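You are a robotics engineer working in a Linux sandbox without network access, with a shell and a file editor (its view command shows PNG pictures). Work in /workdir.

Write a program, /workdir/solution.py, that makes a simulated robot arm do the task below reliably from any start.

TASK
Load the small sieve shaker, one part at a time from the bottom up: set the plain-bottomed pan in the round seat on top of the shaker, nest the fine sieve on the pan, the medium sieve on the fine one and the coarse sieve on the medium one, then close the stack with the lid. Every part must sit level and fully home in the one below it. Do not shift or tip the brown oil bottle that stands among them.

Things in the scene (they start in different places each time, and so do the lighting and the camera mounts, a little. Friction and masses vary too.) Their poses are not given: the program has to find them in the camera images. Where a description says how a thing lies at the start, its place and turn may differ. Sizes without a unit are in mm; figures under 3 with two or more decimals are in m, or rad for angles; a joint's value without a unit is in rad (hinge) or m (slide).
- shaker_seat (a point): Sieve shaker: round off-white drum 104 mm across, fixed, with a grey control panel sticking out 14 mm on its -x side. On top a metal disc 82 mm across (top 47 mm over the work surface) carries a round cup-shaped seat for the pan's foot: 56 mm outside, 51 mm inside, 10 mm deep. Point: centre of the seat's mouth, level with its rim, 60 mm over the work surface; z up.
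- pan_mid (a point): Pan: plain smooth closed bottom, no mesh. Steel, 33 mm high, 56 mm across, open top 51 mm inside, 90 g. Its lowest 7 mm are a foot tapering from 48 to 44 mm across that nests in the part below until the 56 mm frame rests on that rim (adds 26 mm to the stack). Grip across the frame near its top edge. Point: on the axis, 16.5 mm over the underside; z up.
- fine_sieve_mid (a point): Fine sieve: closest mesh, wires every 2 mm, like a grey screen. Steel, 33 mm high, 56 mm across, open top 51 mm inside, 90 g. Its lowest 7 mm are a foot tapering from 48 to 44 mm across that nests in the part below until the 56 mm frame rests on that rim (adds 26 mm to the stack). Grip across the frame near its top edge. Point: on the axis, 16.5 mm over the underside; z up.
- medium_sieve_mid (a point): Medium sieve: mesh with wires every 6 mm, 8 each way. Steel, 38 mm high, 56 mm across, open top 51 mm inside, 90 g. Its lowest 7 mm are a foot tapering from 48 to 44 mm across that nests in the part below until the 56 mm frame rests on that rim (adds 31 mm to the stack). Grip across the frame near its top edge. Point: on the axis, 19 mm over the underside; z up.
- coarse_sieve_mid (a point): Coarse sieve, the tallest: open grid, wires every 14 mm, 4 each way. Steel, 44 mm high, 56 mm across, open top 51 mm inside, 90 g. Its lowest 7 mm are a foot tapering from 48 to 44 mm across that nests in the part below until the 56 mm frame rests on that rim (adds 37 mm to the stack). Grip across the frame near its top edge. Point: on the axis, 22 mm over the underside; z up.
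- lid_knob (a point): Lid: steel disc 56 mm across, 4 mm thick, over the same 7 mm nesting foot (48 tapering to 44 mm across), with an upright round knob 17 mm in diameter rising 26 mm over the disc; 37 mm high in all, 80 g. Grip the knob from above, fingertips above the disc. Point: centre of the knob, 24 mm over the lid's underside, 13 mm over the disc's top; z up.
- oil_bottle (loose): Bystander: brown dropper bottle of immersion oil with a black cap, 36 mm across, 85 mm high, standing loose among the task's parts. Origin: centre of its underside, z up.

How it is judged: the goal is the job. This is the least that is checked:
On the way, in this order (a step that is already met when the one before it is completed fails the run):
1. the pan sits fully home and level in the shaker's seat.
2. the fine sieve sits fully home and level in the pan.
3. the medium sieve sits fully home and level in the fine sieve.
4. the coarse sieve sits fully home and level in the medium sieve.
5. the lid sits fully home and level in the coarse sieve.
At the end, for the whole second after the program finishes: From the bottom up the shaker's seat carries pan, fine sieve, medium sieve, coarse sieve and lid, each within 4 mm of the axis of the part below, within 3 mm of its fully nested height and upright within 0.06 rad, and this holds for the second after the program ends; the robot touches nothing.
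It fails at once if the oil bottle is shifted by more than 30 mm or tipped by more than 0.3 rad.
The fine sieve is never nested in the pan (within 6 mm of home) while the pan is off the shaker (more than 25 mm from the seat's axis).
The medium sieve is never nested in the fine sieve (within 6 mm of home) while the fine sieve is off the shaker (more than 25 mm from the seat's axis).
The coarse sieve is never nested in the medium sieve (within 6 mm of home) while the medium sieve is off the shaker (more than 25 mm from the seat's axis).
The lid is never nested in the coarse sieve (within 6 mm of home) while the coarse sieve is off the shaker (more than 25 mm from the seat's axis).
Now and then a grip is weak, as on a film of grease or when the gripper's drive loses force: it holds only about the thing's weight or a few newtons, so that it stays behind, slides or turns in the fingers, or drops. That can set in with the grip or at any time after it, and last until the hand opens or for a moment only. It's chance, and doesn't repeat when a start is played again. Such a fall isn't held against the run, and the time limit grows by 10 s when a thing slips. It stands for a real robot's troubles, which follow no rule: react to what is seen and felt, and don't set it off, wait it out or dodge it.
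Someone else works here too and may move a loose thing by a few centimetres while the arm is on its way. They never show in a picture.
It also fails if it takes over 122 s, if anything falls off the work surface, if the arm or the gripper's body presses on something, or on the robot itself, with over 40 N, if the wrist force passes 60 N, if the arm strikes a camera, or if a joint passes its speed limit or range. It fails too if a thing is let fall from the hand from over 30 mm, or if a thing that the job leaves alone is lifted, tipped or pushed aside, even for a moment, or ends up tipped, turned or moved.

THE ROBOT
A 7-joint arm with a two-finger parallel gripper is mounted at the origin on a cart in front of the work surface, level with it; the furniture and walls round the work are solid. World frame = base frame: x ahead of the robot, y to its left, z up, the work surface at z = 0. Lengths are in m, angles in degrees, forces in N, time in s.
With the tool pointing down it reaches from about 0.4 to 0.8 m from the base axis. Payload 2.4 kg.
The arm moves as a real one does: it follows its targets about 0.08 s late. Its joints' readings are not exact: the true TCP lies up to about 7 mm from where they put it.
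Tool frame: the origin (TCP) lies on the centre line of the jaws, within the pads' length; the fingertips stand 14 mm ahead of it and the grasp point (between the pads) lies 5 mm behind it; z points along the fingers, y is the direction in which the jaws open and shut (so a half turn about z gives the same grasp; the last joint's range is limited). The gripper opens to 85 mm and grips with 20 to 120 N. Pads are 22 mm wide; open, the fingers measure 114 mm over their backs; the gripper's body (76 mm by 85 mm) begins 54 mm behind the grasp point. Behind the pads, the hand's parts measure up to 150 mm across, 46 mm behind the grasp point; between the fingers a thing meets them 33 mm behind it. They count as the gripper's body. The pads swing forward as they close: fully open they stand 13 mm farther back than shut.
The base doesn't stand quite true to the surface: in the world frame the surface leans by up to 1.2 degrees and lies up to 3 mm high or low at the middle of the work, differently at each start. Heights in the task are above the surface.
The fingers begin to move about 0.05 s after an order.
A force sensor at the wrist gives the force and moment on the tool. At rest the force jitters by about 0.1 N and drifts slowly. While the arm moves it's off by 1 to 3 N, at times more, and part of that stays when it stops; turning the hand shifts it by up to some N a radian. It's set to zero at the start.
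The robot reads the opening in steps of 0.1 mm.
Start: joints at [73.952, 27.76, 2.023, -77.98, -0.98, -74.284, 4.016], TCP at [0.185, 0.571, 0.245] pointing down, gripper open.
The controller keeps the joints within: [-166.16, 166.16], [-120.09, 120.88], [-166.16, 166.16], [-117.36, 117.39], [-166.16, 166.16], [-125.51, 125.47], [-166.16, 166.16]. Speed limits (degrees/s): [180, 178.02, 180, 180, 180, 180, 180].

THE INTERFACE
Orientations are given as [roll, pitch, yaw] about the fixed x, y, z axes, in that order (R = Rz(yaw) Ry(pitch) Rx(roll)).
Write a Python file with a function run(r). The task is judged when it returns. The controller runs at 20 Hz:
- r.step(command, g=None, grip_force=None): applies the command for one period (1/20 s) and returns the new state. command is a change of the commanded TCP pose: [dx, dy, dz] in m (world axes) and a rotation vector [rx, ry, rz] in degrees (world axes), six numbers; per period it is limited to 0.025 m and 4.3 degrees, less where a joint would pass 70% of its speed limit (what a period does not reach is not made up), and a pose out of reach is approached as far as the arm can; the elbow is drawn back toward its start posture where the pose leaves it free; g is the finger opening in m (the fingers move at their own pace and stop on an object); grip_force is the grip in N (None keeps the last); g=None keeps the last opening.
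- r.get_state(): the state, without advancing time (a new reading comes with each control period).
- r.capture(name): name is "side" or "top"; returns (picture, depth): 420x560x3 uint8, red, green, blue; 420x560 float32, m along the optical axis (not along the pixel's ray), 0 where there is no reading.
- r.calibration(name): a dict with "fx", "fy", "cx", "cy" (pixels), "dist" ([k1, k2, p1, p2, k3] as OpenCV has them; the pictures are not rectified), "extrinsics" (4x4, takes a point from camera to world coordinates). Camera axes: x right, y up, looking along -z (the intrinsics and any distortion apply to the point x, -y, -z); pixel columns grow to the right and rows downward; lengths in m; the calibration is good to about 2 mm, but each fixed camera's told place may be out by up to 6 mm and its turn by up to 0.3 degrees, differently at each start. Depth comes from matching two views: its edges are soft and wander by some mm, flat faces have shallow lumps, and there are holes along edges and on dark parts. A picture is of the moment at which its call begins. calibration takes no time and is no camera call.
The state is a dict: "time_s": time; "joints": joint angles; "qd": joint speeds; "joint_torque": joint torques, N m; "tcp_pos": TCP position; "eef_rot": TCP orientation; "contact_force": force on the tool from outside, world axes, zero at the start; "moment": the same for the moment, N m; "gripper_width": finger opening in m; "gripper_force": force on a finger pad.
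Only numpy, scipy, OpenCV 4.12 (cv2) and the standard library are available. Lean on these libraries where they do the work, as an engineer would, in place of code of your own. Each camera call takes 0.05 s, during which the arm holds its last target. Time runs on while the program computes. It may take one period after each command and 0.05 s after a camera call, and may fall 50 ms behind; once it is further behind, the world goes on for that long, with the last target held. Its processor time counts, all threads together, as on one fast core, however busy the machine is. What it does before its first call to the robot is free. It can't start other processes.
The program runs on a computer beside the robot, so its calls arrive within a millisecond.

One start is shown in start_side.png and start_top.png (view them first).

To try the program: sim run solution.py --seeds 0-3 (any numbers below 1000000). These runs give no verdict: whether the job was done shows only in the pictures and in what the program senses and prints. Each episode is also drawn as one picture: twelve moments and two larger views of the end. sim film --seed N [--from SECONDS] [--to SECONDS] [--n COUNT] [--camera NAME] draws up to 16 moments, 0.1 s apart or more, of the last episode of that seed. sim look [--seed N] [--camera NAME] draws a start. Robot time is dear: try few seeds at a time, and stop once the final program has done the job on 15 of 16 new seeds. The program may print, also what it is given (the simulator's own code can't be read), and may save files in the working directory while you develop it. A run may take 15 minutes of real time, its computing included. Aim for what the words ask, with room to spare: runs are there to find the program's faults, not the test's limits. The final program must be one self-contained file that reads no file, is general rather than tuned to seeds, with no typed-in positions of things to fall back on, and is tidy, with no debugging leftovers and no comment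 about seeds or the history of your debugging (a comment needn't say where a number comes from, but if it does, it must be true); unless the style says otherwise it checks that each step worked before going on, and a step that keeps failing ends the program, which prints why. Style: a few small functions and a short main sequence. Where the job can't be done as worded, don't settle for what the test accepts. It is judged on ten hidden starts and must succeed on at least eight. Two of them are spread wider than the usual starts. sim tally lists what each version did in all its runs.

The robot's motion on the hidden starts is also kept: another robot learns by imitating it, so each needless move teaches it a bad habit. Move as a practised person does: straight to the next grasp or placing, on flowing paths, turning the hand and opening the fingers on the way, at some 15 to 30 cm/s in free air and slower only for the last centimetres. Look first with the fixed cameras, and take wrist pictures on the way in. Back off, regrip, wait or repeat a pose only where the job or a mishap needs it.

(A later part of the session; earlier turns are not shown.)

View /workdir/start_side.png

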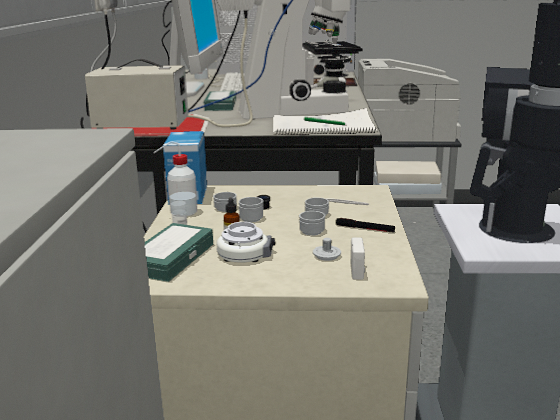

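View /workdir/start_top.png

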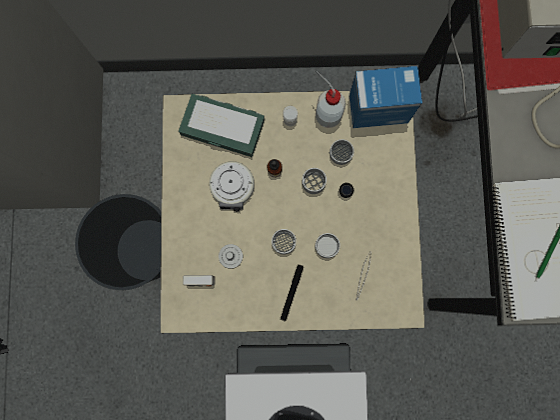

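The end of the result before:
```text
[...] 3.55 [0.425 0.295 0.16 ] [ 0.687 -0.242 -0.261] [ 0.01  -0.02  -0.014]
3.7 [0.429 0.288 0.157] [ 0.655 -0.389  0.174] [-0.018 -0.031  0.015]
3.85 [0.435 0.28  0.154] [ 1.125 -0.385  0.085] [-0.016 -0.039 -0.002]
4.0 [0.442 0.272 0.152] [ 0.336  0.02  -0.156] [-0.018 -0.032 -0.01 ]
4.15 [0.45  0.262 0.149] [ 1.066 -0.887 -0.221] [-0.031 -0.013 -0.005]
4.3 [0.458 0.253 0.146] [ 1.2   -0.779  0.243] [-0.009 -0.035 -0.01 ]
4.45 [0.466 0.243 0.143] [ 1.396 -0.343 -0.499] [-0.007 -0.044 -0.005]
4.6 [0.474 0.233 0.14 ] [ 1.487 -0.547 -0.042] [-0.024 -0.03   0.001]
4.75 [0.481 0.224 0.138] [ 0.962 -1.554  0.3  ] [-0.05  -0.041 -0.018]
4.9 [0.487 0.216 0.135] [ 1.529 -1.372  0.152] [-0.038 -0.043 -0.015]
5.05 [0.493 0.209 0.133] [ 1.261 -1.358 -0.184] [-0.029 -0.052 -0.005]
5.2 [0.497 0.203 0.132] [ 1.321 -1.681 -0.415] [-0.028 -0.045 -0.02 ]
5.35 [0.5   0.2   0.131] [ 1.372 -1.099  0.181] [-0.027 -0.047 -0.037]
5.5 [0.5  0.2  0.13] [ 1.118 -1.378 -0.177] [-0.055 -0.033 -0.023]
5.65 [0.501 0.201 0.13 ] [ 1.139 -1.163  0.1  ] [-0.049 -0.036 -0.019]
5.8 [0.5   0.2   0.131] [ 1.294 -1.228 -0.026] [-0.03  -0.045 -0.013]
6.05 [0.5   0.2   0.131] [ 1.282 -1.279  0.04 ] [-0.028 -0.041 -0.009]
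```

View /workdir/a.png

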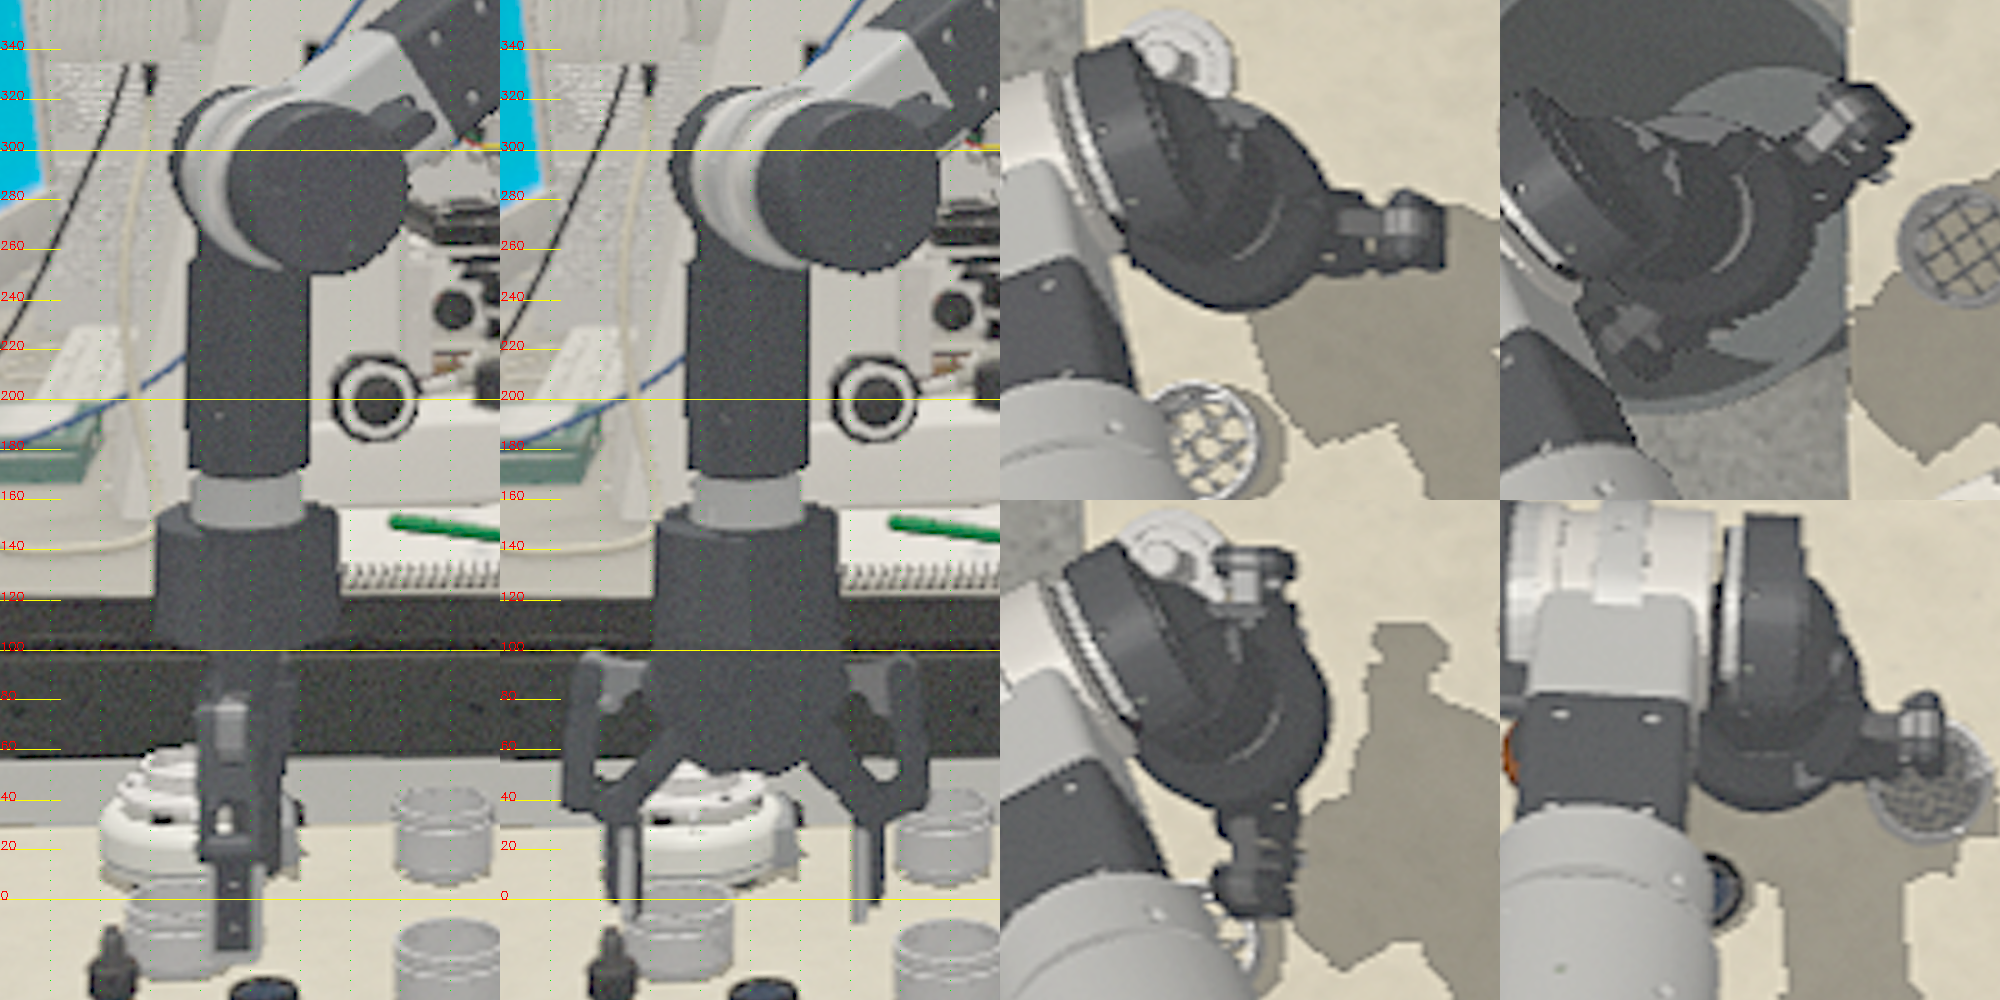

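```bash
cd /workdir; cat > vis.py <<'E'
"""Load the sieve shaker: pan, fine, medium and coarse sieve, lid.

Positions are in the table frame (the world frame, levelled with the work surface)
and name the centre of a thing's underside. Lengths in m, yaw in degrees, forces in N.
"""
from collections import deque

import cv2
import numpy as np
from scipy import ndimage
from scipy.optimize import linear_sum_assignment
from scipy.spatial.distance import cdist
from scipy.spatial.transform import Rotation

cv2.setNumThreads(1)
X, Y, Z = np.eye(3)

HEIGHT = {"pan": .033, "fine sieve": .033, "medium sieve": .038, "coarse sieve": .044, "lid": .037}
RADIUS, FOOT, SEAT = .028, .007, .060
# Shapes are stacks of cylinders: (radius, bottom, top). The wrist's heights count from the TCP.
SHAPE = {name: [(RADIUS, FOOT, top)] for name, top in HEIGHT.items()}
SHAPE["lid"] = [(RADIUS, FOOT, .011), (.0085, .011, .037)]
SHAPE["shaker"] = [(.052, .012, .030), (.041, .043, .047), (RADIUS, .050, SEAT)]
WRIST = [(.0375, .108, .152), (.0225, .152, .172), (.024, .172, .250)]


class Mishap(Exception):
    """A step did not work."""


class Camera:
    def __init__(self, r, name):
        cal = r.calibration(name)
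        self.r, self.name = r, name
        self.K = np.array([[cal["fx"], 0, cal["cx"]], [0, cal["fy"], cal["cy"]], [0, 0, 1]])
        self.dist = np.array(cal["dist"], float)
        pose = np.array(cal["extrinsics"], float)
        self.axes, self.pos = pose[:3, :3] * [1, -1, -1], pose[:3, 3]
        self.pixels = np.mgrid[:560:2, :420:2].T
        flat = cv2.undistortPoints(self.pixels.reshape(-1, 1, 2).astype(float), self.K, self.dist)
        self.rays = cv2.convertPointsToHomogeneous(flat).reshape(*self.pixels.shape[:2], 3)

    def shoot(self):
        picture, self.depth = self.r.capture(self.name)
        self.image = cv2.LUT(picture, np.log(np.arange(256, dtype=np.float32) + 15))

    def cloud(self):
        """The 3-D point of every second pixel; NaN where there is no depth."""
        depth = self.depth[::2, ::2, None]
        return self.pos + self.rays @ self.axes.T * np.where(depth > 0, depth, np.nan)

    def project(self, points):
        local = (points - self.pos) @ self.axes
        pixels = cv2.projectPoints(local.reshape(-1, 3), np.zeros(3), np.zeros(3), self.K, self.dist)[0]
        return pixels.reshape(*local.shape[:-1], 2).astype(np.float32)

    def plan_view(self, corner, step, size):
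        """The picture resampled on a level grid; rows run along x, columns along y."""
        grid = self.axes.T @ np.c_[step * Y, step * X, corner - self.pos]
        maps = cv2.initUndistortRectifyMap(self.K, self.dist, np.linalg.inv(grid), np.eye(3), (size, size), cv2.CV_32FC1)
        return cv2.remap(self.image, *maps, cv2.INTER_CUBIC)

    def outline(self, shape, base):
        """Pixels on the visible edges of a shape, and the edges' directions there."""
        facing = np.arctan2(*(self.pos - base)[1::-1])
        angles = facing + np.linspace(-.5, 1.5, 41) * np.pi
        circle = np.c_[np.cos(angles), np.sin(angles), 0 * angles]
        curves = []
        for radius, bottom, top in shape:
            ring = (base + radius * circle)[::1 if radius > .02 else 2]
            front = ring[:len(ring) // 2 + 1]
            wall = np.arange(bottom, top, .002)[:, None] * Z
            curves += [ring + top * Z, front + bottom * Z, front[0] + wall, front[-1] + wall]
        return self.edges(curves)

    def edges(self, curves):
        curves = [self.project(c) for c in curves]
        return np.vstack([(c[1:] + c[:-1]) / 2 for c in curves]), np.vstack([c[1:] - c[:-1] for c in curves])

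    def match(self, edges, base, axes, reach, score):
        """Slide the edges along two axes, coarsely then finely: (best shift, its score)."""
        pixels, along = edges
        length = np.linalg.norm(along, axis=1)
        along = along / length[:, None]
        across = along[:, ::-1] * np.float32([-1, 1])
        best = np.zeros(3)
        for span, step in ((reach, .002), (.0016, .0004)):
            shifts = best + np.mgrid[-span:span + 1e-6:step, -span:span + 1e-6:step].reshape(2, -1).T @ np.array(axes)
            moved = pixels + (self.project(base + shifts) - self.project(base))[:, None]
            def at(out, on):
                return cv2.remap(self.image, moved + (out * across + on * along), None, cv2.INTER_LINEAR)
            scores = score(at) @ length / length.sum()
            best = shifts[scores.argmax()]
        return best, scores.max()

MEAN=np.full(3,1/3,np.float32)
def any_edge(at):
    return np.sqrt(abs(at(.7, 0) - at(-.7, 0)) @ MEAN) - np.sqrt(abs(at(0, .7) - at(0, -.7)) @ MEAN)

def bright_line(at):
    c=at(0,0)
    return np.tanh(3*(c - at(1.1, 0)) @ MEAN) + np.tanh(3*(c - at(-1.1, 0)) @ MEAN)

def dark_inside(at):
    return np.tanh((at(.8, 0) - at(-.8, 0)) @ MEAN)
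E
cat > p4.py <<'E'
from vis import *
import p1,pickle,time
np.set_printoptions(precision=1,suppress=True,linewidth=200)
C=pickle.load(open('cands.pkl','rb'))
class R:
    def __init__(s,d):s.d=d
    def calibration(s,n):return s.d[n+'_cal']
    def capture(s,n):return s.d[n][0]
def crop(cam,img,p,px,n=22,k=3.5):
    c=cam.project(p);M=np.array([[k,0,(n-c[0])*k],[0,k,(n-c[1])*k]]);o=cv2.warpAffine(img,M,(int(2*n*k),)*2,flags=cv2.INTER_CUBIC)
    for q in px@M[:,:2].T+M[:,2]: cv2.circle(o,tuple(int(v) for v in q.round()),0,(255,0,0))
    return o
rows=[];RES=[];out={}
for sd in range(48):
    d=pickle.load(open(f'data/s{sd}.pkl','rb'));r=R(d);top,side=Camera(r,'top'),Camera(r,'side');top.shoot();side.shoot()
    P=top.cloud();c=p1.plane(P);lean=Rotation.align_vectors([[-c[0],-c[1],1]],[Z])[0].as_matrix();mid=np.array([.55,0,0])
    for cam in top,side: cam.axes=lean.T@cam.axes;cam.pos=lean.T@(cam.pos-mid)+mid
    P=top.cloud().reshape(-1,3);P[:,2]-=c@[.55,0,1]
    F=[]
    for p in C[sd][:6]:
        p=lean.T@(p-mid)+mid;p=top.pos+(p-top.pos)*(.033-top.pos[2])/(p-top.pos)[2]
        h=np.nanmedian(P[np.linalg.norm(top.pixels.reshape(-1,2)-top.project(p),axis=1)<4,2])
        l=top.plan_view(p-[.02,.02,.012],.001,41).mean(2);rr=np.hypot(*np.mgrid[-20:21,-20:21])
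        w=np.cos(np.minimum(rr/20,1)*np.pi/2);m=(l*w).sum()/w.sum()
        S=abs(np.fft.fft2((l-m)*w,(128,128)))/w.sum();S=np.minimum(S,np.roll(np.rot90(S),1,0));f=np.hypot(*np.meshgrid(*[np.fft.fftfreq(128)]*2))
        F.append(dict(p=p,h=h,dark=-m,grid=S[abs(f-1/14)<.008].max(),smooth=-np.median(abs(l-cv2.GaussianBlur(l,(0,0),2.5))[rr<15])))
    pos={};row=[];mar=[]
    for n,k in (('shaker','h'),('pan','smooth'),('fine sieve','dark'),('lid','h'),('coarse sieve','grid'),('medium sieve','grid')):
        F.sort(key=lambda f:f[k]);f=F.pop();p=f['p']
        if F: mar.append('%.3f/%.3f'%(f[k],F[-1][k]))
        zt={'shaker':.06,'lid':.011}.get(n) or HEIGHT[n]
        p=top.pos+(p-top.pos)*(zt-top.pos[2])/(p-top.pos)[2];p[2]=0
        if n in('lid','shaker'): e=top.outline(SHAPE[n],p);s,q=top.match(e,p,(X,Y),.004,any_edge)
        else: e=top.outline([(.02675,zt-.003,zt)],p);e=(e[0][:40],e[1][:40]);s,q=top.match(e,p,(X,Y),.004,bright_line)
        pos[n]=p+s;row.append(crop(top,d['top'][0][0],p+.03*Z,top.outline(SHAPE[n],p+s)[0][::2]))
    res=[];Q=[]
    for n,p in pos.items():
        s,q=side.match(side.outline(SHAPE[n],p),p,(X,Z),.022,any_edge);res.append(s[[0,2]]*1000);Q.append(q*100)
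        row.append(crop(side,d['side'][0][0],p+s+.025*Z,side.outline(SHAPE[n],p+s)[0][::2]))
    res=np.array(res);m=np.median(res,0);print(sd,m,(res-m).T.ravel(),np.array(Q).astype(int),*mar);rows.append(np.hstack(row));RES.append(res-m)
RES=np.array(RES);print(np.median(RES,0).T,np.median(abs(RES-np.median(RES,0)),0).T*1.48)
cv2.imwrite('a.png',np.vstack([rows[i] for i in (0,1,2,4,5,6,11,20,23)])[...,::-1])
E
python3 p4.py
```

View /workdir/a.png

```text
0 [ -4.8 -10.2] [ 4.4  0.8 -0.4 -2.  -1.2  0.4  1.8 -1.8 -3.8  5.   5.  -4.2] [24 24 20 19 28 20] 0.047/0.022 -0.005/-0.045 -4.524/-4.818 0.022/0.003 0.104/0.008
1 [1.2 1.4] [  3.6   0.   -0.  -14.8  -0.4   0.8   0.2  -0.2   0.2  -5.4  -7.4   1.4] [20 25 22 12 20 17] 0.051/0.022 -0.005/-0.048 -4.501/-4.752 0.022/0.008 0.082/0.014
2 [  1.8 -10.4] [ 2.2 -0.2 -0.6  2.2 -1.   0.2 -0.4 -0.4  0.8 -1.6  0.8  0.4] [15 19 20 14 24 28] 0.050/0.022 -0.004/-0.045 -4.509/-4.684 0.022/0.003 0.052/0.020
3 [-0.8  0.6] [ 3.6  0.4 -1.2  0.4 -1.6 -0.4 -0.6 -0.2 -5.   0.2  0.2  1. ] [23 30 17 19 27 18] 0.046/0.023 -0.005/-0.055 -4.436/-4.816 0.023/-0.001 0.098/0.017
4 [ 6.8 -2.6] [  4.8 -11.2  -1.2   0.    0.    2.8  -0.6  11.4  -0.6   1.    0.6  -6.2] [20 10 28 20 29 21] 0.048/0.022 -0.006/-0.067 -4.588/-4.920 0.022/0.005 0.100/0.016
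5 [ 1.6 -2.8] [ 2.  -1.6  0.   0.   0.8 -0.4  1.2  0.8 -0.8  1.6 -2.4 -1.2] [18 34 32 26 21 24] 0.048/0.020 -0.004/-0.048 -4.577/-4.855 0.020/0.005 0.108/0.017
6 [-1.6  0.4] [ 0.4 -0.4 -2.8  4.4  0.4 -1.6  1.2  0.  -9.2  0.   0.  -1.6] [18 28 18 15 27 27] 0.051/0.024 -0.002/-0.034 -4.595/-4.781 0.024/0.003 0.103/0.017
7 [-0.4 -0.4] [ 3.2 -2.8 -0.4 -1.2  0.4  0.4  0.8  0.  -0.4  1.6  0.  -0.4] [23 19 34 18 18 36] 0.050/0.022 -0.008/-0.063 -4.349/-4.647 0.022/0.005 0.113/0.016
8 [-2.   5.8] [ -2.4   0.    0.   -0.8   0.   20.8   0.6  -5.8  -0.6   1.    0.6 -17. ] [21 23 26 21 25 16] 0.051/0.019 -0.002/-0.064 -4.481/-4.848 0.019/0.003 0.103/0.022
9 [ -2.6 -13.8] [ 6.6 -0.2 -1.   1.  -1.   0.2  1.4 -1.   0.2  0.6 -1.  -0.2] [21 18 25 16 21 23] 0.049/0.020 -0.004/-0.046 -4.566/-4.839 0.020/0.001 0.075/0.014
10 [ 1.6 -5.2] [-3.2  0.4  0.8 -0.4 -0.8  0.8 -0.4  0.8 -1.2  1.6  0.4 -7.6] [18 18 20 14 24 17] 0.054/0.022 -0.004/-0.040 -4.670/-4.929 0.022/0.005 0.086/0.020
11 [17.2 -0.2] [ -0.8   0.8  -1.6 -15.6   4.4   0.8  -4.6   0.2   0.2  -2.6   0.2  -0.2] [13 17 16 13 19 14] 0.049/0.024 -0.012/-0.062 -4.407/-4.607 0.024/0.004 0.075/0.015
12 [3. 1.] [ 2.6 -1.   1.4 -3.4 -2.6  1.   0.2  1.4 -5.  -0.2 -0.2  2.2] [28 32 23 23 26 32] 0.047/0.024 -0.002/-0.071 -4.569/-4.893 0.024/0.003 0.078/0.019
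13 [-7.2  1. ] [ 4.8 -0.8 -0.4 -1.6  0.4  0.4  0.6 -1.8  0.6 -5.8  2.6 -0.6] [23 25 22 18 28 19] 0.048/0.025 -0.005/-0.031 -4.581/-4.861 0.025/0.007 0.091/0.019
14 [7. 0.] [-6.6  0.2  0.6 -2.2 -0.2  0.6  1.6 -0.8  0.  -0.4  2.8  0. ] [17 26 19 12 19 28] 0.049/0.025 -0.003/-0.045 -4.497/-4.813 0.025/0.004 0.109/0.023
15 [-2.6 -5.8] [ 3.4  0.2 -0.6 -1.4 -0.2  0.2  1.  -0.6  0.6  1.  -0.6 -1. ] [26 29 26 23 30 29] 0.046/0.016 -0.002/-0.036 -4.715/-4.961 0.016/0.003 0.079/0.011
16 [5.  2.2] [ 4.6  0.2 -0.6 -1.   0.2 -0.2  1.8 -0.2 -0.2  3.8 -1.   0.2] [21 35 23 22 28 31] 0.044/0.029 -0.005/-0.055 -4.535/-4.780 0.029/0.005 0.116/0.030
17 [2.6 3.6] [ 0.2  1.  -0.2 -3.4  0.2 -0.2  4.8  2.8  1.6 -5.2 -2.  -1.6] [14 24 27 16 19 16] 0.047/0.021 -0.005/-0.050 -4.496/-4.717 0.021/0.006 0.089/0.011
18 [-0.4 -1.4] [  4.4   7.2  -0.4   0.4  -0.8  -1.2 -10.2  -0.6   1.4   3.    0.6  -1. ] [20 33 28 19 29 26] 0.049/0.026 -0.004/-0.049 -4.493/-4.787 0.026/0.010 0.107/0.021
19 [ 3. -1.] [ -3.   -0.2   0.6 -17.4   0.2   0.6   0.6   0.2  17.4 -11.4  -0.2  -0.2] [18 19 19 20 29 25] 0.053/0.029 -0.005/-0.048 -4.475/-4.823 0.029/0.007 0.078/0.010
20 [8.6 0.4] [ -4.2   0.2   1.  -23.8   0.2  -0.2   3.6  -0.4  -0.4 -16.4   1.2   0.4] [15 18 22 15 26 22] 0.047/0.019 -0.011/-0.038 -4.416/-4.444 0.019/0.006 0.051/0.009
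21 [-12.4  -2.2] [ 3.2  2.   0.   0.  -1.2  0.   0.6  1.8 -9.4 -0.6 -1.4  1.4] [20 36 23 14 28 31] 0.050/0.021 -0.004/-0.057 -4.580/-4.849 0.021/0.005 0.071/0.021
22 [-0.4 -4.2] [ 1.6  0.4 -0.8 -1.2 -0.4  1.2 -2.2 -0.6 -0.2  0.6  1.8  0.2] [19 28 26 19 20 24] 0.050/0.021 -0.003/-0.055 -4.566/-4.891 0.021/0.004 0.089/0.007
23 [0. 0.] [ 3.6 -0.4 -2.  -1.6  0.4  1.6 -2.   1.2  0.4 -4.8  2.  -0.4] [16 16 24 14 17 19] 0.050/0.023 -0.011/-0.044 -4.201/-4.419 0.023/0.004 0.074/0.008
24 [6.6 6.4] [ 4.2  0.2 -1.4  4.6 -0.2 -1.4 -0.8  0.4 -0.4  2.4  0.4 -5.2] [23 24 31 22 27 18] 0.049/0.019 -0.002/-0.037 -4.561/-4.792 0.019/0.006 0.100/0.009
25 [ 1.2 -3.2] [  2.   -7.2  -0.4  -1.6   0.4   2.8 -10.   13.2   0.4  -2.4   2.8  -0.4] [14 14 17 15 11 21] 0.053/0.027 -0.019/-0.026 -4.507/-4.553 0.027/0.004 0.043/0.011
26 [ 6.2 -7.4] [ 2.6  0.6 -1.4 -1.4  0.6 -0.6  1.8 -2.2 -0.2  1.  -3.   0.2] [23 20 30 20 22 31] 0.054/0.024 -0.005/-0.039 -4.552/-4.901 0.024/0.003 0.091/0.014
27 [-11.2  -3.4] [ 2.4  0.8 -0.8 -1.6 -1.6  2.4 -0.6  0.2 -3.   0.6  1.8 -0.2] [19 29 18 21 22 29] 0.053/0.018 -0.005/-0.048 -4.468/-4.733 0.018/0.008 0.078/0.017
28 [-1.  -0.6] [ 1.8  0.6 -0.2 -1.8 -0.6  0.2  1.4  0.6  0.2 -5.  -0.6 -0.2] [21 27 25 21 15 25] 0.053/0.027 -0.006/-0.042 -4.493/-4.824 0.027/0.007 0.109/0.009
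29 [ 2.6 -8.6] [-2.6  0.6 -0.6  1.4  1.  -0.6  1.4  0.2 -1.4 -8.2  0.2 -0.2] [18 21 18 17 21 19] 0.049/0.021 -0.005/-0.070 -4.617/-4.827 0.021/0.004 0.090/0.012
30 [12.  -1.2] [-1.6  0.   1.6 -1.2  1.2  0.   0.4 -0.4  3.2  1.2 -2.  -1.6] [19 21 14 19 22 20] 0.049/0.022 -0.008/-0.048 -4.428/-4.639 0.022/-0.000 0.073/0.031
31 [-11.    4.4] [ 2.6 -0.2  0.2 -1.4 -1.  28.2  0.   0.4  0.   0.   0.  13.2] [20 28 28 18 32 19] 0.048/0.018 -0.002/-0.069 -4.580/-4.763 0.018/0.001 0.110/0.024
32 [ 0.  -1.4] [ 0.4 -0.8 -0.4  2.8  0.   0.   0.2 -1.   0.6  3.8 -0.2 -0.2] [23 22 27 23 29 23] 0.048/0.023 -0.004/-0.052 -4.509/-4.776 0.023/0.010 0.078/0.023
33 [-3.8 -8. ] [ -0.6   1.    1.4 -16.2  -0.2   0.2   0.    0.8   0.4  -8.4  -0.4   0. ] [15 24 25 16 23 24] 0.048/0.022 -0.015/-0.029 -4.651/-4.782 0.022/0.006 0.070/0.014
34 [-1.8 -6.8] [ 1.8 -1.  -0.6 -2.2  0.6  1.4  5.2 -6.  -0.8  3.6  0.8 -3.2] [22 21 17 15 27 23] 0.051/0.026 -0.003/-0.030 -4.606/-4.846 0.026/0.006 0.059/0.013
35 [-1.8 -4.6] [ 3.8 -0.6  0.2 -2.2  1.  -0.2  0.6 -4.6 -0.2  1.4 -0.6  0.2] [18 21 23 15 31 24] 0.047/0.020 -0.003/-0.028 -4.628/-4.806 0.020/0.002 0.071/0.010
36 [2.6 3.4] [ 3.8 -0.2  0.6 -0.6 -0.6  0.2  0.2 -1.  -1.  -0.2  5.   0.6] [20 23 27 18 21 23] 0.050/0.022 -0.004/-0.045 -4.611/-4.895 0.022/0.002 0.076/0.018
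37 [ 0.8 -1. ] [ 2.4  4.8  0.   0.  -0.4  0.   1.8 -1.8 -3.   3.8  4.2 -2.2] [21 23 23 21 20 20] 0.047/0.022 -0.006/-0.049 -4.500/-4.804 0.022/0.008 0.078/0.008
38 [-10.4   1. ] [-0.4 -0.4  3.6  0.4 -1.6  0.8  1.  -2.6 -1.   1.   3.8 -5.8] [26 29 30 24 15 27] 0.044/0.025 -0.004/-0.037 -4.562/-4.821 0.025/0.007 0.092/0.013
39 [3.  1.4] [-1.   0.2  1.  -1.8 -0.2  0.6  0.2 -2.2 -0.2  1.4 -1.   0.6] [19 17 22 16 23 17] 0.050/0.018 -0.004/-0.043 -4.618/-4.952 0.018/0.008 0.107/0.013
40 [ 7.2 -0.4] [ 0.4  0.4 -0.8 -1.2  0.4 -0.4  0.   0.  -5.6 -6.8  0.4  0.4] [22 30 24 14 28 24] 0.046/0.018 -0.004/-0.035 -4.504/-4.810 0.018/0.004 0.089/0.010
41 [0.4 9. ] [ 6.4 -0.8  1.6  0.  -0.8  0.   3.8  3.4 -3.  -5.8  3.  -3.8] [20 25 18 20 24 16] 0.046/0.026 -0.004/-0.041 -4.545/-4.809 0.026/0.005 0.056/0.012
42 [0.4 1.4] [ 4.8  0.   0.  -0.8 21.6 -0.4  0.6 -0.6 -0.6  0.6 20.2 -1. ] [22 27 28 18 17 27] 0.051/0.022 -0.004/-0.025 -4.702/-4.821 0.022/0.010 0.053/0.011
43 [-6.2  4.8] [  1.8   7.4  13.8  -1.8  -3.4  -1.8   3.6   1.2 -14.4   0.4  -0.4  -0.8] [24 19 17 22 26 29] 0.050/0.023 -0.006/-0.062 -4.529/-4.838 0.023/0.007 0.091/0.013
44 [-5.4  2.4] [ 1.8 -0.2  1.   0.2 -0.2 -0.2  1.2 -0.4 -1.6 -0.8  0.4  2.4] [17 17 14 17 15 16] 0.050/0.024 -0.009/-0.060 -4.295/-4.543 0.024/0.004 0.065/0.017
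45 [ 0.6 -1.8] [-0.2 -3.   0.2  0.2 -2.2  0.6  1.4  0.6  0.2 -1.4 -1.  -0.2] [14 20 18 15 23 18] 0.052/0.018 -0.013/-0.048 -4.298/-4.563 0.018/0.004 0.067/0.010
46 [ 1.  -7.2] [ 1.8  0.2 -0.2 -4.6 -3.   0.6  2.   0.4 -2.   1.6 -0.4 -3.2] [23 28 23 20 24 18] 0.051/0.024 -0.004/-0.045 -4.528/-4.705 0.024/0.004 0.103/0.033
47 [-11.6  -9.4] [ 0.   0.   0.4 -1.2  0.  -0.4  3.   1.  -1.  -3.8 -2.2  3. ] [19 19 25 22 23 22] 0.049/0.025 -0.005/-0.059 -4.376/-4.775 0.025/0.007 0.122/0.011
[[ 2.   0.  -0.2 -1.2 -0.2  0.2]
 [ 0.6 -0.1 -0.4  0.3  0.2 -0.2]] [[2.7 0.6 0.9 1.6 0.9 0.7]
 [1.2 1.2 1.2 1.9 1.3 1.2]]
```

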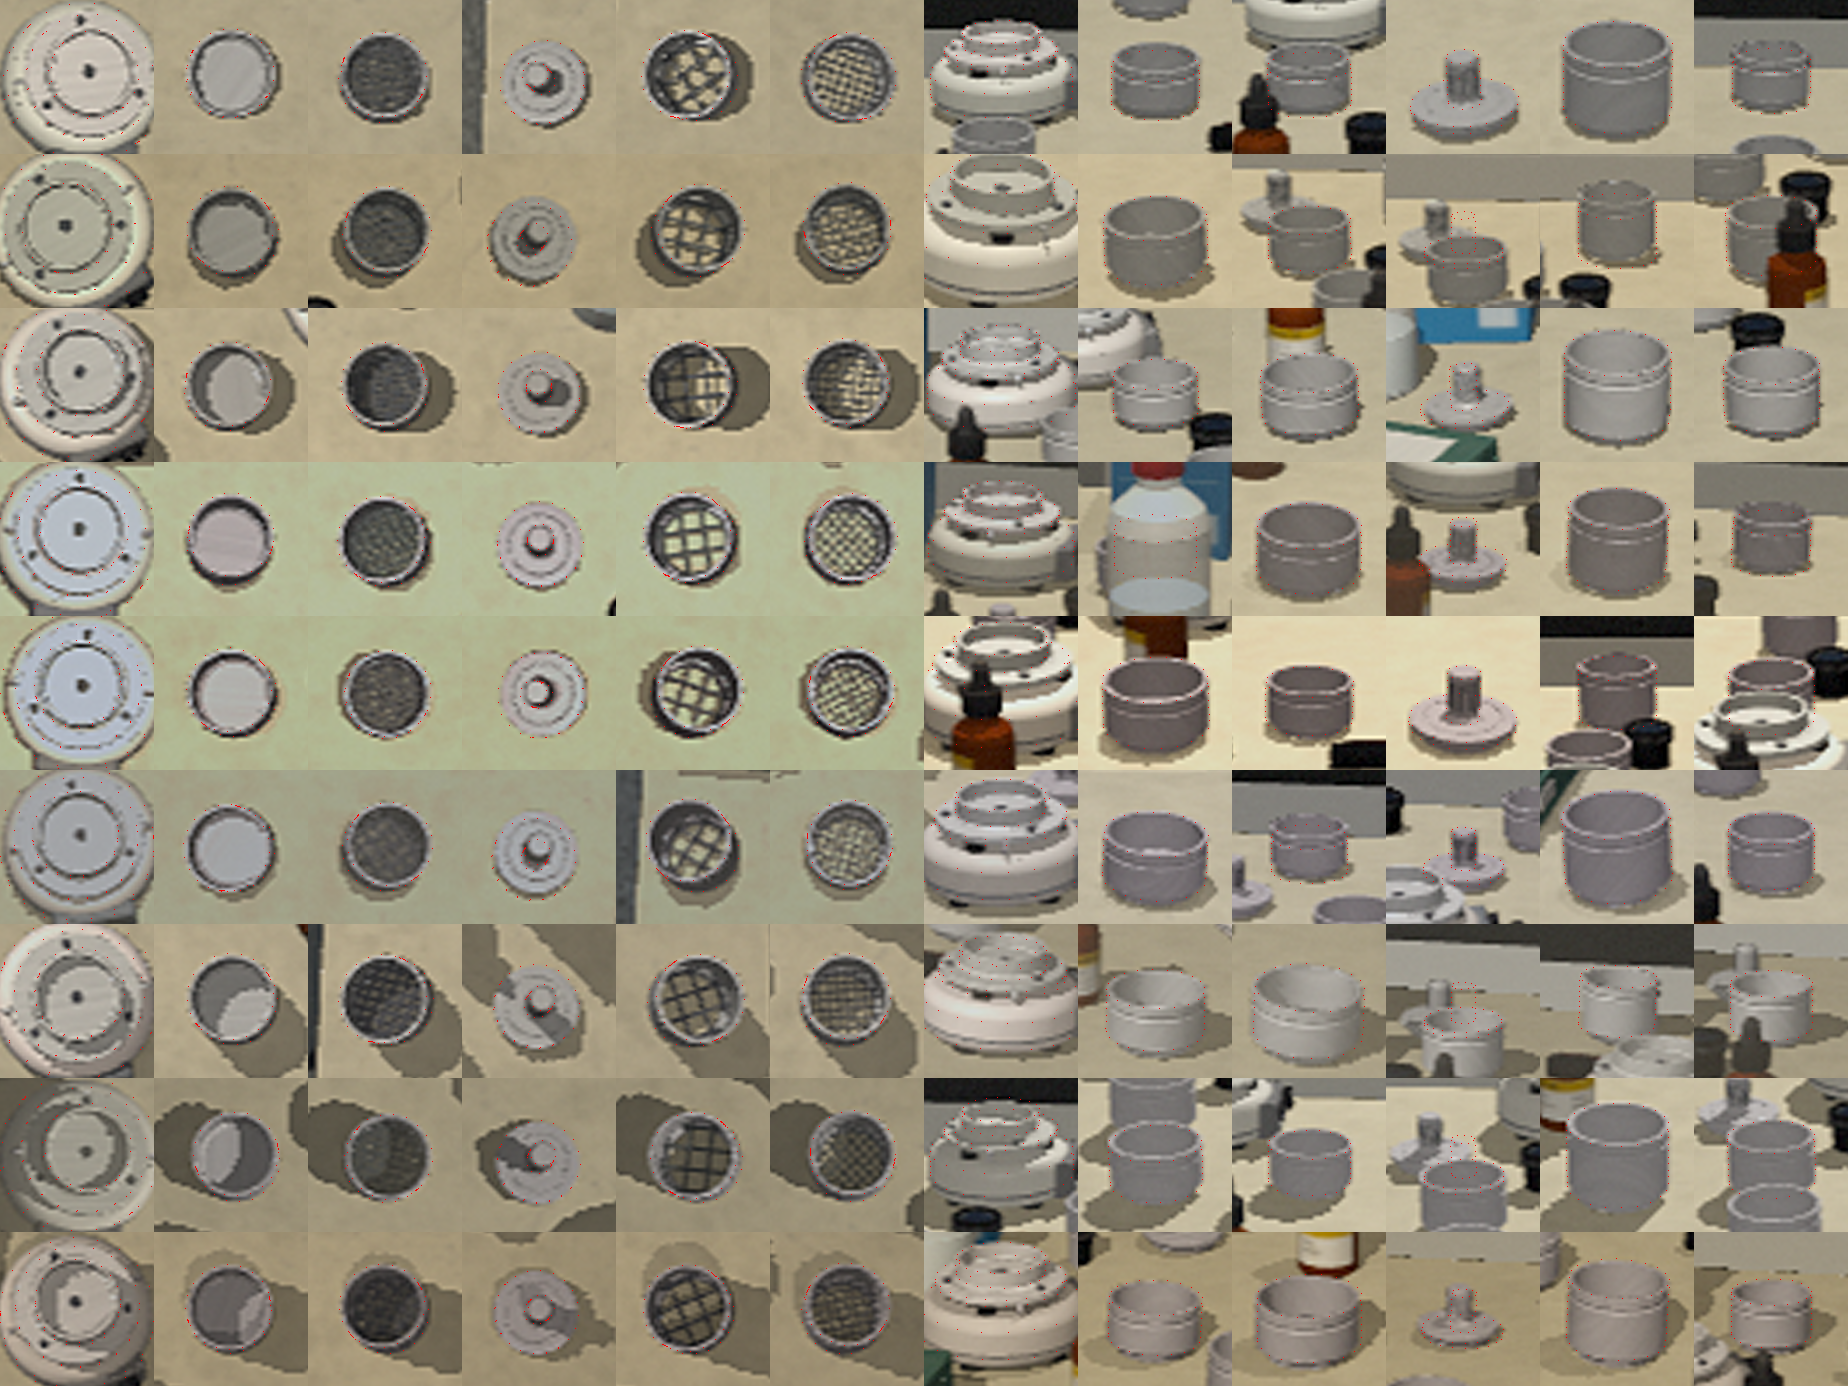

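```bash
cd /workdir; python3 - <<'E'
s=open('p4.py').read()
s=s.replace("    res=[];Q=[]","    out[sd]=(pos,top);continue\n    res=[];Q=[]").split("RES=np.array(RES)")[0]
s+='''
np.set_printoptions(precision=3)
A=[];ims=[]
for sd,(pos,top) in out.items():
    f_=[];im=[]
    tb=np.median(top.plan_view(np.array([.35,-.2,0]),.01,40).reshape(-1,3),0)
    for n in HEIGHT:
        v=top.plan_view(pos[n]-[.02,.02,-.02],.001,41);l=v.mean(2);m=(l*w).sum()/w.sum()
        S=abs(np.fft.fft2((l-m)*w,(128,128)))/w.sum();S=np.minimum(S,np.roll(np.rot90(S),1,0));f=np.hypot(*np.meshgrid(*[np.fft.fftfreq(128)]*2))
        c=np.average(v.reshape(-1,3),0,w.ravel())
        f_.append([m,S[abs(f-1/6)<.008].max(),np.median(np.hypot(*np.gradient(l))[rr<16]),(c[0]+c[1])/2-c[2]]);im.append(np.exp(top.plan_view(pos[n]-[.035,.035,-.02],.0005,140))-15)
    A.append(f_);ims.append(np.hstack(im))
A=np.array(A)
for k,n in enumerate(['mean','peak6','rough','yellow']):
    d=A[:,2,k]-A[:,1,k];print(n,'med-fine',np.sort(d)[:6],np.argsort(d)[:6],d.mean(),d.std())
print(np.sort(A[:,1:,2].min(1)/A[:,0,2])[:6])
cv2.imwrite('a.png',np.hstack([np.vstack([ims[i] for i in g]) for g in((20,25,33,11),(23,45,42,2))]).clip(0,255)[...,::-1])
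'''
open('p5.py','w').write(s)
E
python3 p5.py
```

View /workdir/a.png

```text
mean med-fine [0.031 0.046 0.146 0.166 0.168 0.174] [20 25 42 33 46 35] 0.2695583756744245 0.07550193531382043
peak6 med-fine [0.004 0.007 0.014 0.014 0.014 0.015] [46 11 42  1 23 33] 0.030819113108992338 0.014903948068446509
rough med-fine [0.005 0.022 0.03  0.032 0.039 0.041] [11 45 23 30 25 44] 0.07602507147627573 0.02991777122627974
yellow med-fine [0.03  0.043 0.059 0.06  0.064 0.064] [25 20 41 35 15 42] 0.08840113097629491 0.01833137837826666
[1.731 2.924 3.787 4.498 5.097 5.29 ]
[ WARN:0@4.306] global loadsave.cpp:1063 imwrite_ Unsupported depth image for selected encoder is fallbacked to CV_8U.
```

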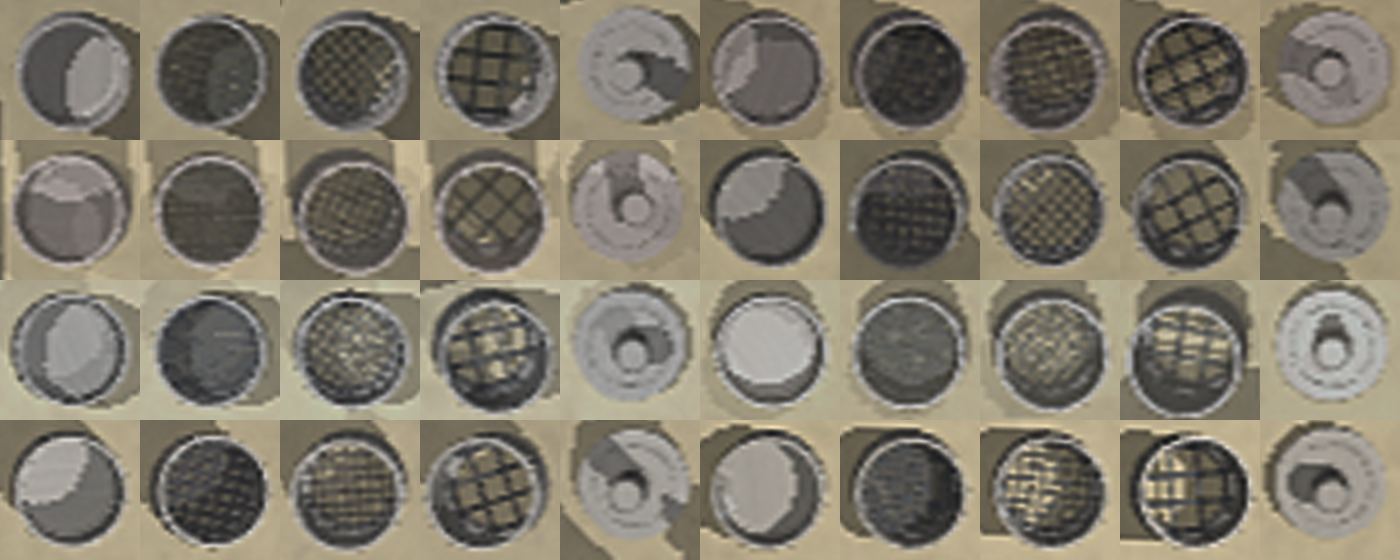

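```bash
cd /workdir; python3 - <<'E'
s=open('vis.py').read()
head=s.split("# Shapes are")[0]
cam=s[s.index("class Mishap"):s.index("    def outline")]
open('vis2.py','w').write(head+'''# Shapes are stacks of cylinders: (radius, bottom, top). The wrist's heights count from the TCP.
SHAPE = {name: [(RADIUS, FOOT, top)] for name, top in HEIGHT.items()}
SHAPE["lid"] = [(RADIUS, FOOT, .011), (.0085, .011, .037)]
SHAPE["shaker"] = [(RADIUS, .047, SEAT)]
SHAPE["wrist"] = [(.0375, .108, .152), (.0225, .152, .172), (.024, .172, .250)]
GREY = np.full(3, 1 / 3, np.float32)


'''+cam+'''    def at_height(self, point, z):
        """The point at height z on the same line of sight."""
        return self.pos + (point - self.pos) * (z - self.pos[2]) / (point - self.pos)[2]

    def arc(self, centre, radius, share=1):
        """A level circle, or the share of it that faces the camera."""
        angle = np.arctan2(*(self.pos - centre)[1::-1]) + np.linspace(-share, share, int(36 * share) + 1) * np.pi
        return centre + radius * np.c_[np.cos(angle), np.sin(angle), 0 * angle]

    def outline(self, name, base):
        """The visible curves of a thing, each with the way it shows in a picture."""
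        curves = []
        for radius, bottom, top in SHAPE[name]:
            front = self.arc(base + bottom * Z, radius, .5)
            wall = np.linspace(0, top - bottom, 10)[:, None] * Z
            curves += [(front, edge), (front[0] + wall, edge), (front[-1] + wall, edge)]
            if name in ("lid", "wrist"):
                curves.append((self.arc(base + top * Z, radius), edge))
            else:
                curves.append((self.arc(base + top * Z, radius - .00125), bright_line))
        return curves

    def match(self, curves, axes, reach):
        """Slide curves along two axes, coarsely and then finely: (best shift, its score)."""
        centre, best = curves[0][0].mean(0), np.zeros(3)
        lines = [(self.project(points), look) for points, look in curves]
        for span, step in ((reach, .002), (.0016, .0004)):
            ticks = np.arange(-span, span + step / 2, step)
            shifts = best + np.dstack(np.meshgrid(ticks, ticks)).reshape(-1, 2) @ np.array(axes)
            slide = (self.project(centre + shifts) - self.project(centre))[:, None]
            score = total = 0
            for line, look in lines:
                length = np.linalg.norm(np.diff(line, axis=0), axis=1)
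                along = np.diff(line, axis=0) / length[:, None]
                pixels = (line[1:] + line[:-1]) / 2 + slide
                score += look(lambda d: cv2.remap(self.image, pixels + d, None, cv2.INTER_LINEAR),
                              along[:, ::-1] * np.float32([-1, 1]), along) @ length
                total += length.sum()
            best = shifts[score.argmax()]
        return best, score.max() / total

CH=2
def edge(at, out, along):
    def contrast(d):
        change = at(d) - at(-d)
        return np.sqrt(abs(change + CH * (change - (change @ GREY)[..., None])) @ GREY)
    return contrast(.7 * out) - contrast(.7 * along)


def bright_line(at, out, along):
    return sum(.5 * np.tanh(3 * (at(0) - at(1.1 * d)) @ GREY) for d in (out, -out))


def dark_inside(at, out, along):
    return np.tanh((at(.8 * out) - at(-.8 * out)) @ GREY)


def fit_surface(points):
    """The work surface in a point cloud: (its middle, its rotation from level)."""
    points = near = points[(abs(points[..., 2]) < .025) & (points[..., 0] > .25)]
    for tolerance in (.012, .007, .005, .005):
        middle = near.mean(0)
        normal = np.linalg.eigh(np.cov(near.T))[1][:, 0]
        near = points[abs((points - middle) @ normal) < tolerance]
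    return middle, Rotation.align_vectors([normal * np.sign(normal[2])], [Z])[0]


class Scene:
    """Where the parts, the shaker and all obstacles stand."""

    def __init__(self, r):
        self.top, self.side = Camera(r, "top"), Camera(r, "side")
        self.top.shoot()
        self.side.shoot()
        middle, self.lean = fit_surface(self.top.cloud())
        self.middle, self.depth_bias = middle * [1, 1, 0], middle * Z
        for camera in (self.top, self.side):
            camera.axes = self.lean.as_matrix().T @ camera.axes
            camera.pos = self.from_world(camera.pos)
        self.cloud = self.top.cloud() - self.depth_bias
        self.where = {name: self.centre(name, spot) for name, spot in self.identify().items()}
        curves = [c for name in HEIGHT for c in self.side.outline(name, self.where[name])]
        self.side.pos -= self.side.match(curves, (X, Z), .024)[0]

    def from_world(self, point):
        return self.middle + self.lean.apply(point - self.middle, inverse=True)

    def circles(self):
        """Round things of the parts' size in the top picture, clearest first."""
        corner, step = self.middle + [-.34, -.34, HEIGHT["pan"]], .002
        view = self.top.plan_view(corner, step, 340)
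        gx, gy = cv2.Sobel(view, -1, 0, 1), cv2.Sobel(view, -1, 1, 0)
        power = (gx * gx + gy * gy) @ GREY + .06
        x, y = np.mgrid[-17:18, -17:18] * step
        ring = np.exp(-.5 * ((np.hypot(x, y) - .027) / .0015) ** 2)
        ring, angle = ring / ring.sum(), 2 * np.arctan2(y, x)
        score = (cv2.filter2D((gx * gx - gy * gy) @ GREY / power, -1, ring * np.cos(angle))
                 + cv2.filter2D(2 * gx * gy @ GREY / power, -1, ring * np.sin(angle)))
        peaks = np.argwhere((score == ndimage.maximum_filter(score, 35)) & (score > .42))
        return [corner + step * np.r_[p, 0] for p in sorted(peaks, key=lambda p: -score[tuple(p)])]

    def height(self, spot, cloud):
        column, row = np.round(self.top.project(spot) / 2).astype(int)
        return np.median(np.nan_to_num(cloud[row - 1:row + 2, column - 1:column + 2, 2]))

    def traits(self, spot):
        """What tells the round things apart."""
        floor = self.top.plan_view(spot - [.02, .02, .012], .001, 41) @ GREY
        window = np.cos(np.minimum(np.hypot(*np.mgrid[-20:21, -20:21]) / 20, 1) * np.pi / 2)
        light = np.average(floor, weights=window)
        rough = np.median(np.hypot(*np.gradient(floor))[window > .3])
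        waves = abs(np.fft.fft2((floor - light) * window, (128, 128))) / window.sum()
        grids = np.minimum(waves, np.roll(np.rot90(waves), 1, 0))
        per_mm = np.hypot(*np.meshgrid(*[np.fft.fftfreq(128)] * 2))
        medium, coarse = (grids[abs(per_mm - 1 / pitch) < .008].max() for pitch in (6, 14))
        return {"spot": spot, "high": self.height(spot, self.cloud), "plain": light - np.log(rough + .002),
                "screen": -light - 3 * rough - 5 * medium, "grid": coarse}

    def identify(self):
        things = [t for t in map(self.traits, self.circles()) if -.015 < t["high"] < SEAT + .005][:6]
        if len(things) < 6:
            raise Mishap("the shaker and its five parts are not all in view")
        spots = {}
        for name, trait in (("shaker", "high"), ("pan", "plain"), ("fine sieve", "screen"),
                            ("lid", "high"), ("coarse sieve", "grid"), ("medium sieve", "grid")):
            things.sort(key=lambda t: t[trait])
            spots[name] = things.pop()["spot"]
        return spots

    def centre(self, name, spot):
        """A thing's exact place, from its rim, or from the screw in the middle of the seat."""
        base = self.top.at_height(spot, SHAPE[name][0][2]) * [1, 1, 0]
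        curves = self.top.outline(name, base)[3::4]
        if name == "shaker":
            curves = [(self.top.arc(base + (SEAT - .010) * Z, .0035), dark_inside)]
        return base + self.top.match(curves, (X, Y), .006)[0]
''')
E
cat > p6.py <<'E'
import vis2,pickle,time,sys
from vis2 import *
np.set_printoptions(precision=1,suppress=True,linewidth=200)
class R:
    def __init__(s,d):s.d=d
    def calibration(s,n):return s.d[n+'_cal']
    def capture(s,n):return s.d[n][0]
D=[pickle.load(open(f'data/s{sd}.pkl','rb')) for sd in range(48)]
for ch in (0,2,5):
  vis2.CH=ch;RES=[];Q=[];t=time.time()
  for d in D:
    sc=Scene(R(d));m=[sc.side.match(sc.side.outline(n,p),(X,Z),.012) for n,p in sc.where.items()]
    RES.append([a[[0,2]]*1000 for a,b in m]);Q.append([b*100 for a,b in m])
  RES=np.array(RES);print(ch,(time.time()-t)/48,list(sc.where));print(np.median(RES,0).T,np.median(abs(RES-np.median(RES,0)),0).T*1.48,(abs(RES)>4).sum(0).T,np.percentile(Q,[5,25,50],0),sep='\n')
d=pickle.load(open('data/hand0.pkl','rb'));sc=Scene(R(d));vis2.CH=2
for s,t,sd in d['shots']:
    sc.top.r=sc.side.r=R({'top':[t],'side':[sd]});sc.top.shoot();sc.side.shoot();p=sc.from_world(s['tcp_pos'])
    a,q=sc.top.match([(sc.top.arc(p+.108*Z,.0375,.5),dark_inside)],(X,Y),.024);t0=time.time();b,q2=sc.side.match(sc.side.outline('wrist',p),(X,Z),.024);t1=time.time();sc.circles()
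    print(p*1000,a*1000,q,b*1000,q2,t1-t0,time.time()-t1)
E
python3 p6.py
```

```text
0 0.09176858266194661 ['shaker', 'pan', 'fine sieve', 'lid', 'coarse sieve', 'medium sieve']
[[ 0.4 -0.  -0.4 -0.8 -0.   0.4]
 [ 0.4 -0.  -0.  -0.8 -0.  -0. ]]
[[1.2 0.6 1.2 1.8 0.9 0.6]
 [1.2 0.6 0.6 2.1 0.9 0.6]]
[[ 2  2  1  4  0  0]
 [ 3  6  4 13  2  5]]
[[17.  14.3 16.9 11.5 18.6 16.2]
 [22.6 23.4 23.3 15.2 25.2 26.4]
 [27.6 30.7 30.4 18.4 29.9 29.4]]
2 0.09130021433035533 ['shaker', 'pan', 'fine sieve', 'lid', 'coarse sieve', 'medium sieve']
[[ 0.2 -0.  -0.  -0.8 -0.   0.4]
 [ 0.4 -0.  -0.  -0.4 -0.  -0. ]]
[[1.5 0.6 1.2 1.8 1.2 0.6]
 [1.2 0.6 0.6 1.2 1.2 0.6]]
[[1 2 0 1 0 0]
 [2 4 4 2 2 4]]
[[16.8 16.9 16.8 11.8 19.2 16.8]
 [22.5 24.  22.7 17.  24.9 26.4]
 [27.5 30.4 30.3 20.8 29.7 29.7]]
5 0.094973290959994 ['shaker', 'pan', 'fine sieve', 'lid', 'coarse sieve', 'medium sieve']
[[ 0.4 -0.  -0.  -0.4 -0.   0.4]
 [ 0.4 -0.  -0.  -0.4 -0.  -0. ]]
[[1.2 0.6 1.2 1.2 1.2 0.9]
 [1.2 0.6 0.6 1.2 0.9 0.6]]
[[1 2 0 2 0 0]
 [2 4 3 2 1 5]]
[[16.6 19.3 17.4 14.5 20.7 17.6]
 [22.4 25.1 25.  20.  25.4 26.7]
 [27.3 31.2 30.8 23.  30.3 30.4]]
[419.4 302.  156.8] [7.6 0.  0. ] 0.33455795 [8.  0.  7.2] 0.25414822 0.011642217636108398 0.02033376693725586
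[500.  201.7 128.5] [ 7.2 -1.2  0. ] 0.64854693 [6.  0.  7.2] 0.30710983 0.011201620101928711 0.01970958709716797
[499.8 201.3 128.7] [ 7.2 -1.2  0. ] 0.68548054 [6.4 0.  6.8] 0.31507948 0.012206554412841797 0.01958155632019043
[549.8   0.8 131. ] [ 3.2 -2.   0. ] 0.27455938 [5.2 0.  5.6] 0.3295437 0.010473251342773438 0.01915597915649414
[549.8   1.6 130.9] [ 4.8 -4.4  0. ] 0.43024325 [5.2 0.  6. ] 0.36690867 0.01137089729309082 0.019134998321533203
[ 500.2 -198.3  132.9] [  3.6 -12.8   0. ] 0.24403103 [2.8 0.  5.2] 0.33058587 0.011301040649414062 0.019385814666748047
[ 499.7 -198.4  133. ] [19.6 18.8  0. ] 0.26221672 [3.2 0.  5.2] 0.3095838 0.011955976486206055 0.021760225296020508
[ 499.7 -198.4  132.9] [19.6 16.4  0. ] 0.2768264 [3.2 0.  6.4] 0.32692346 0.012269735336303711 0.022333383560180664
```

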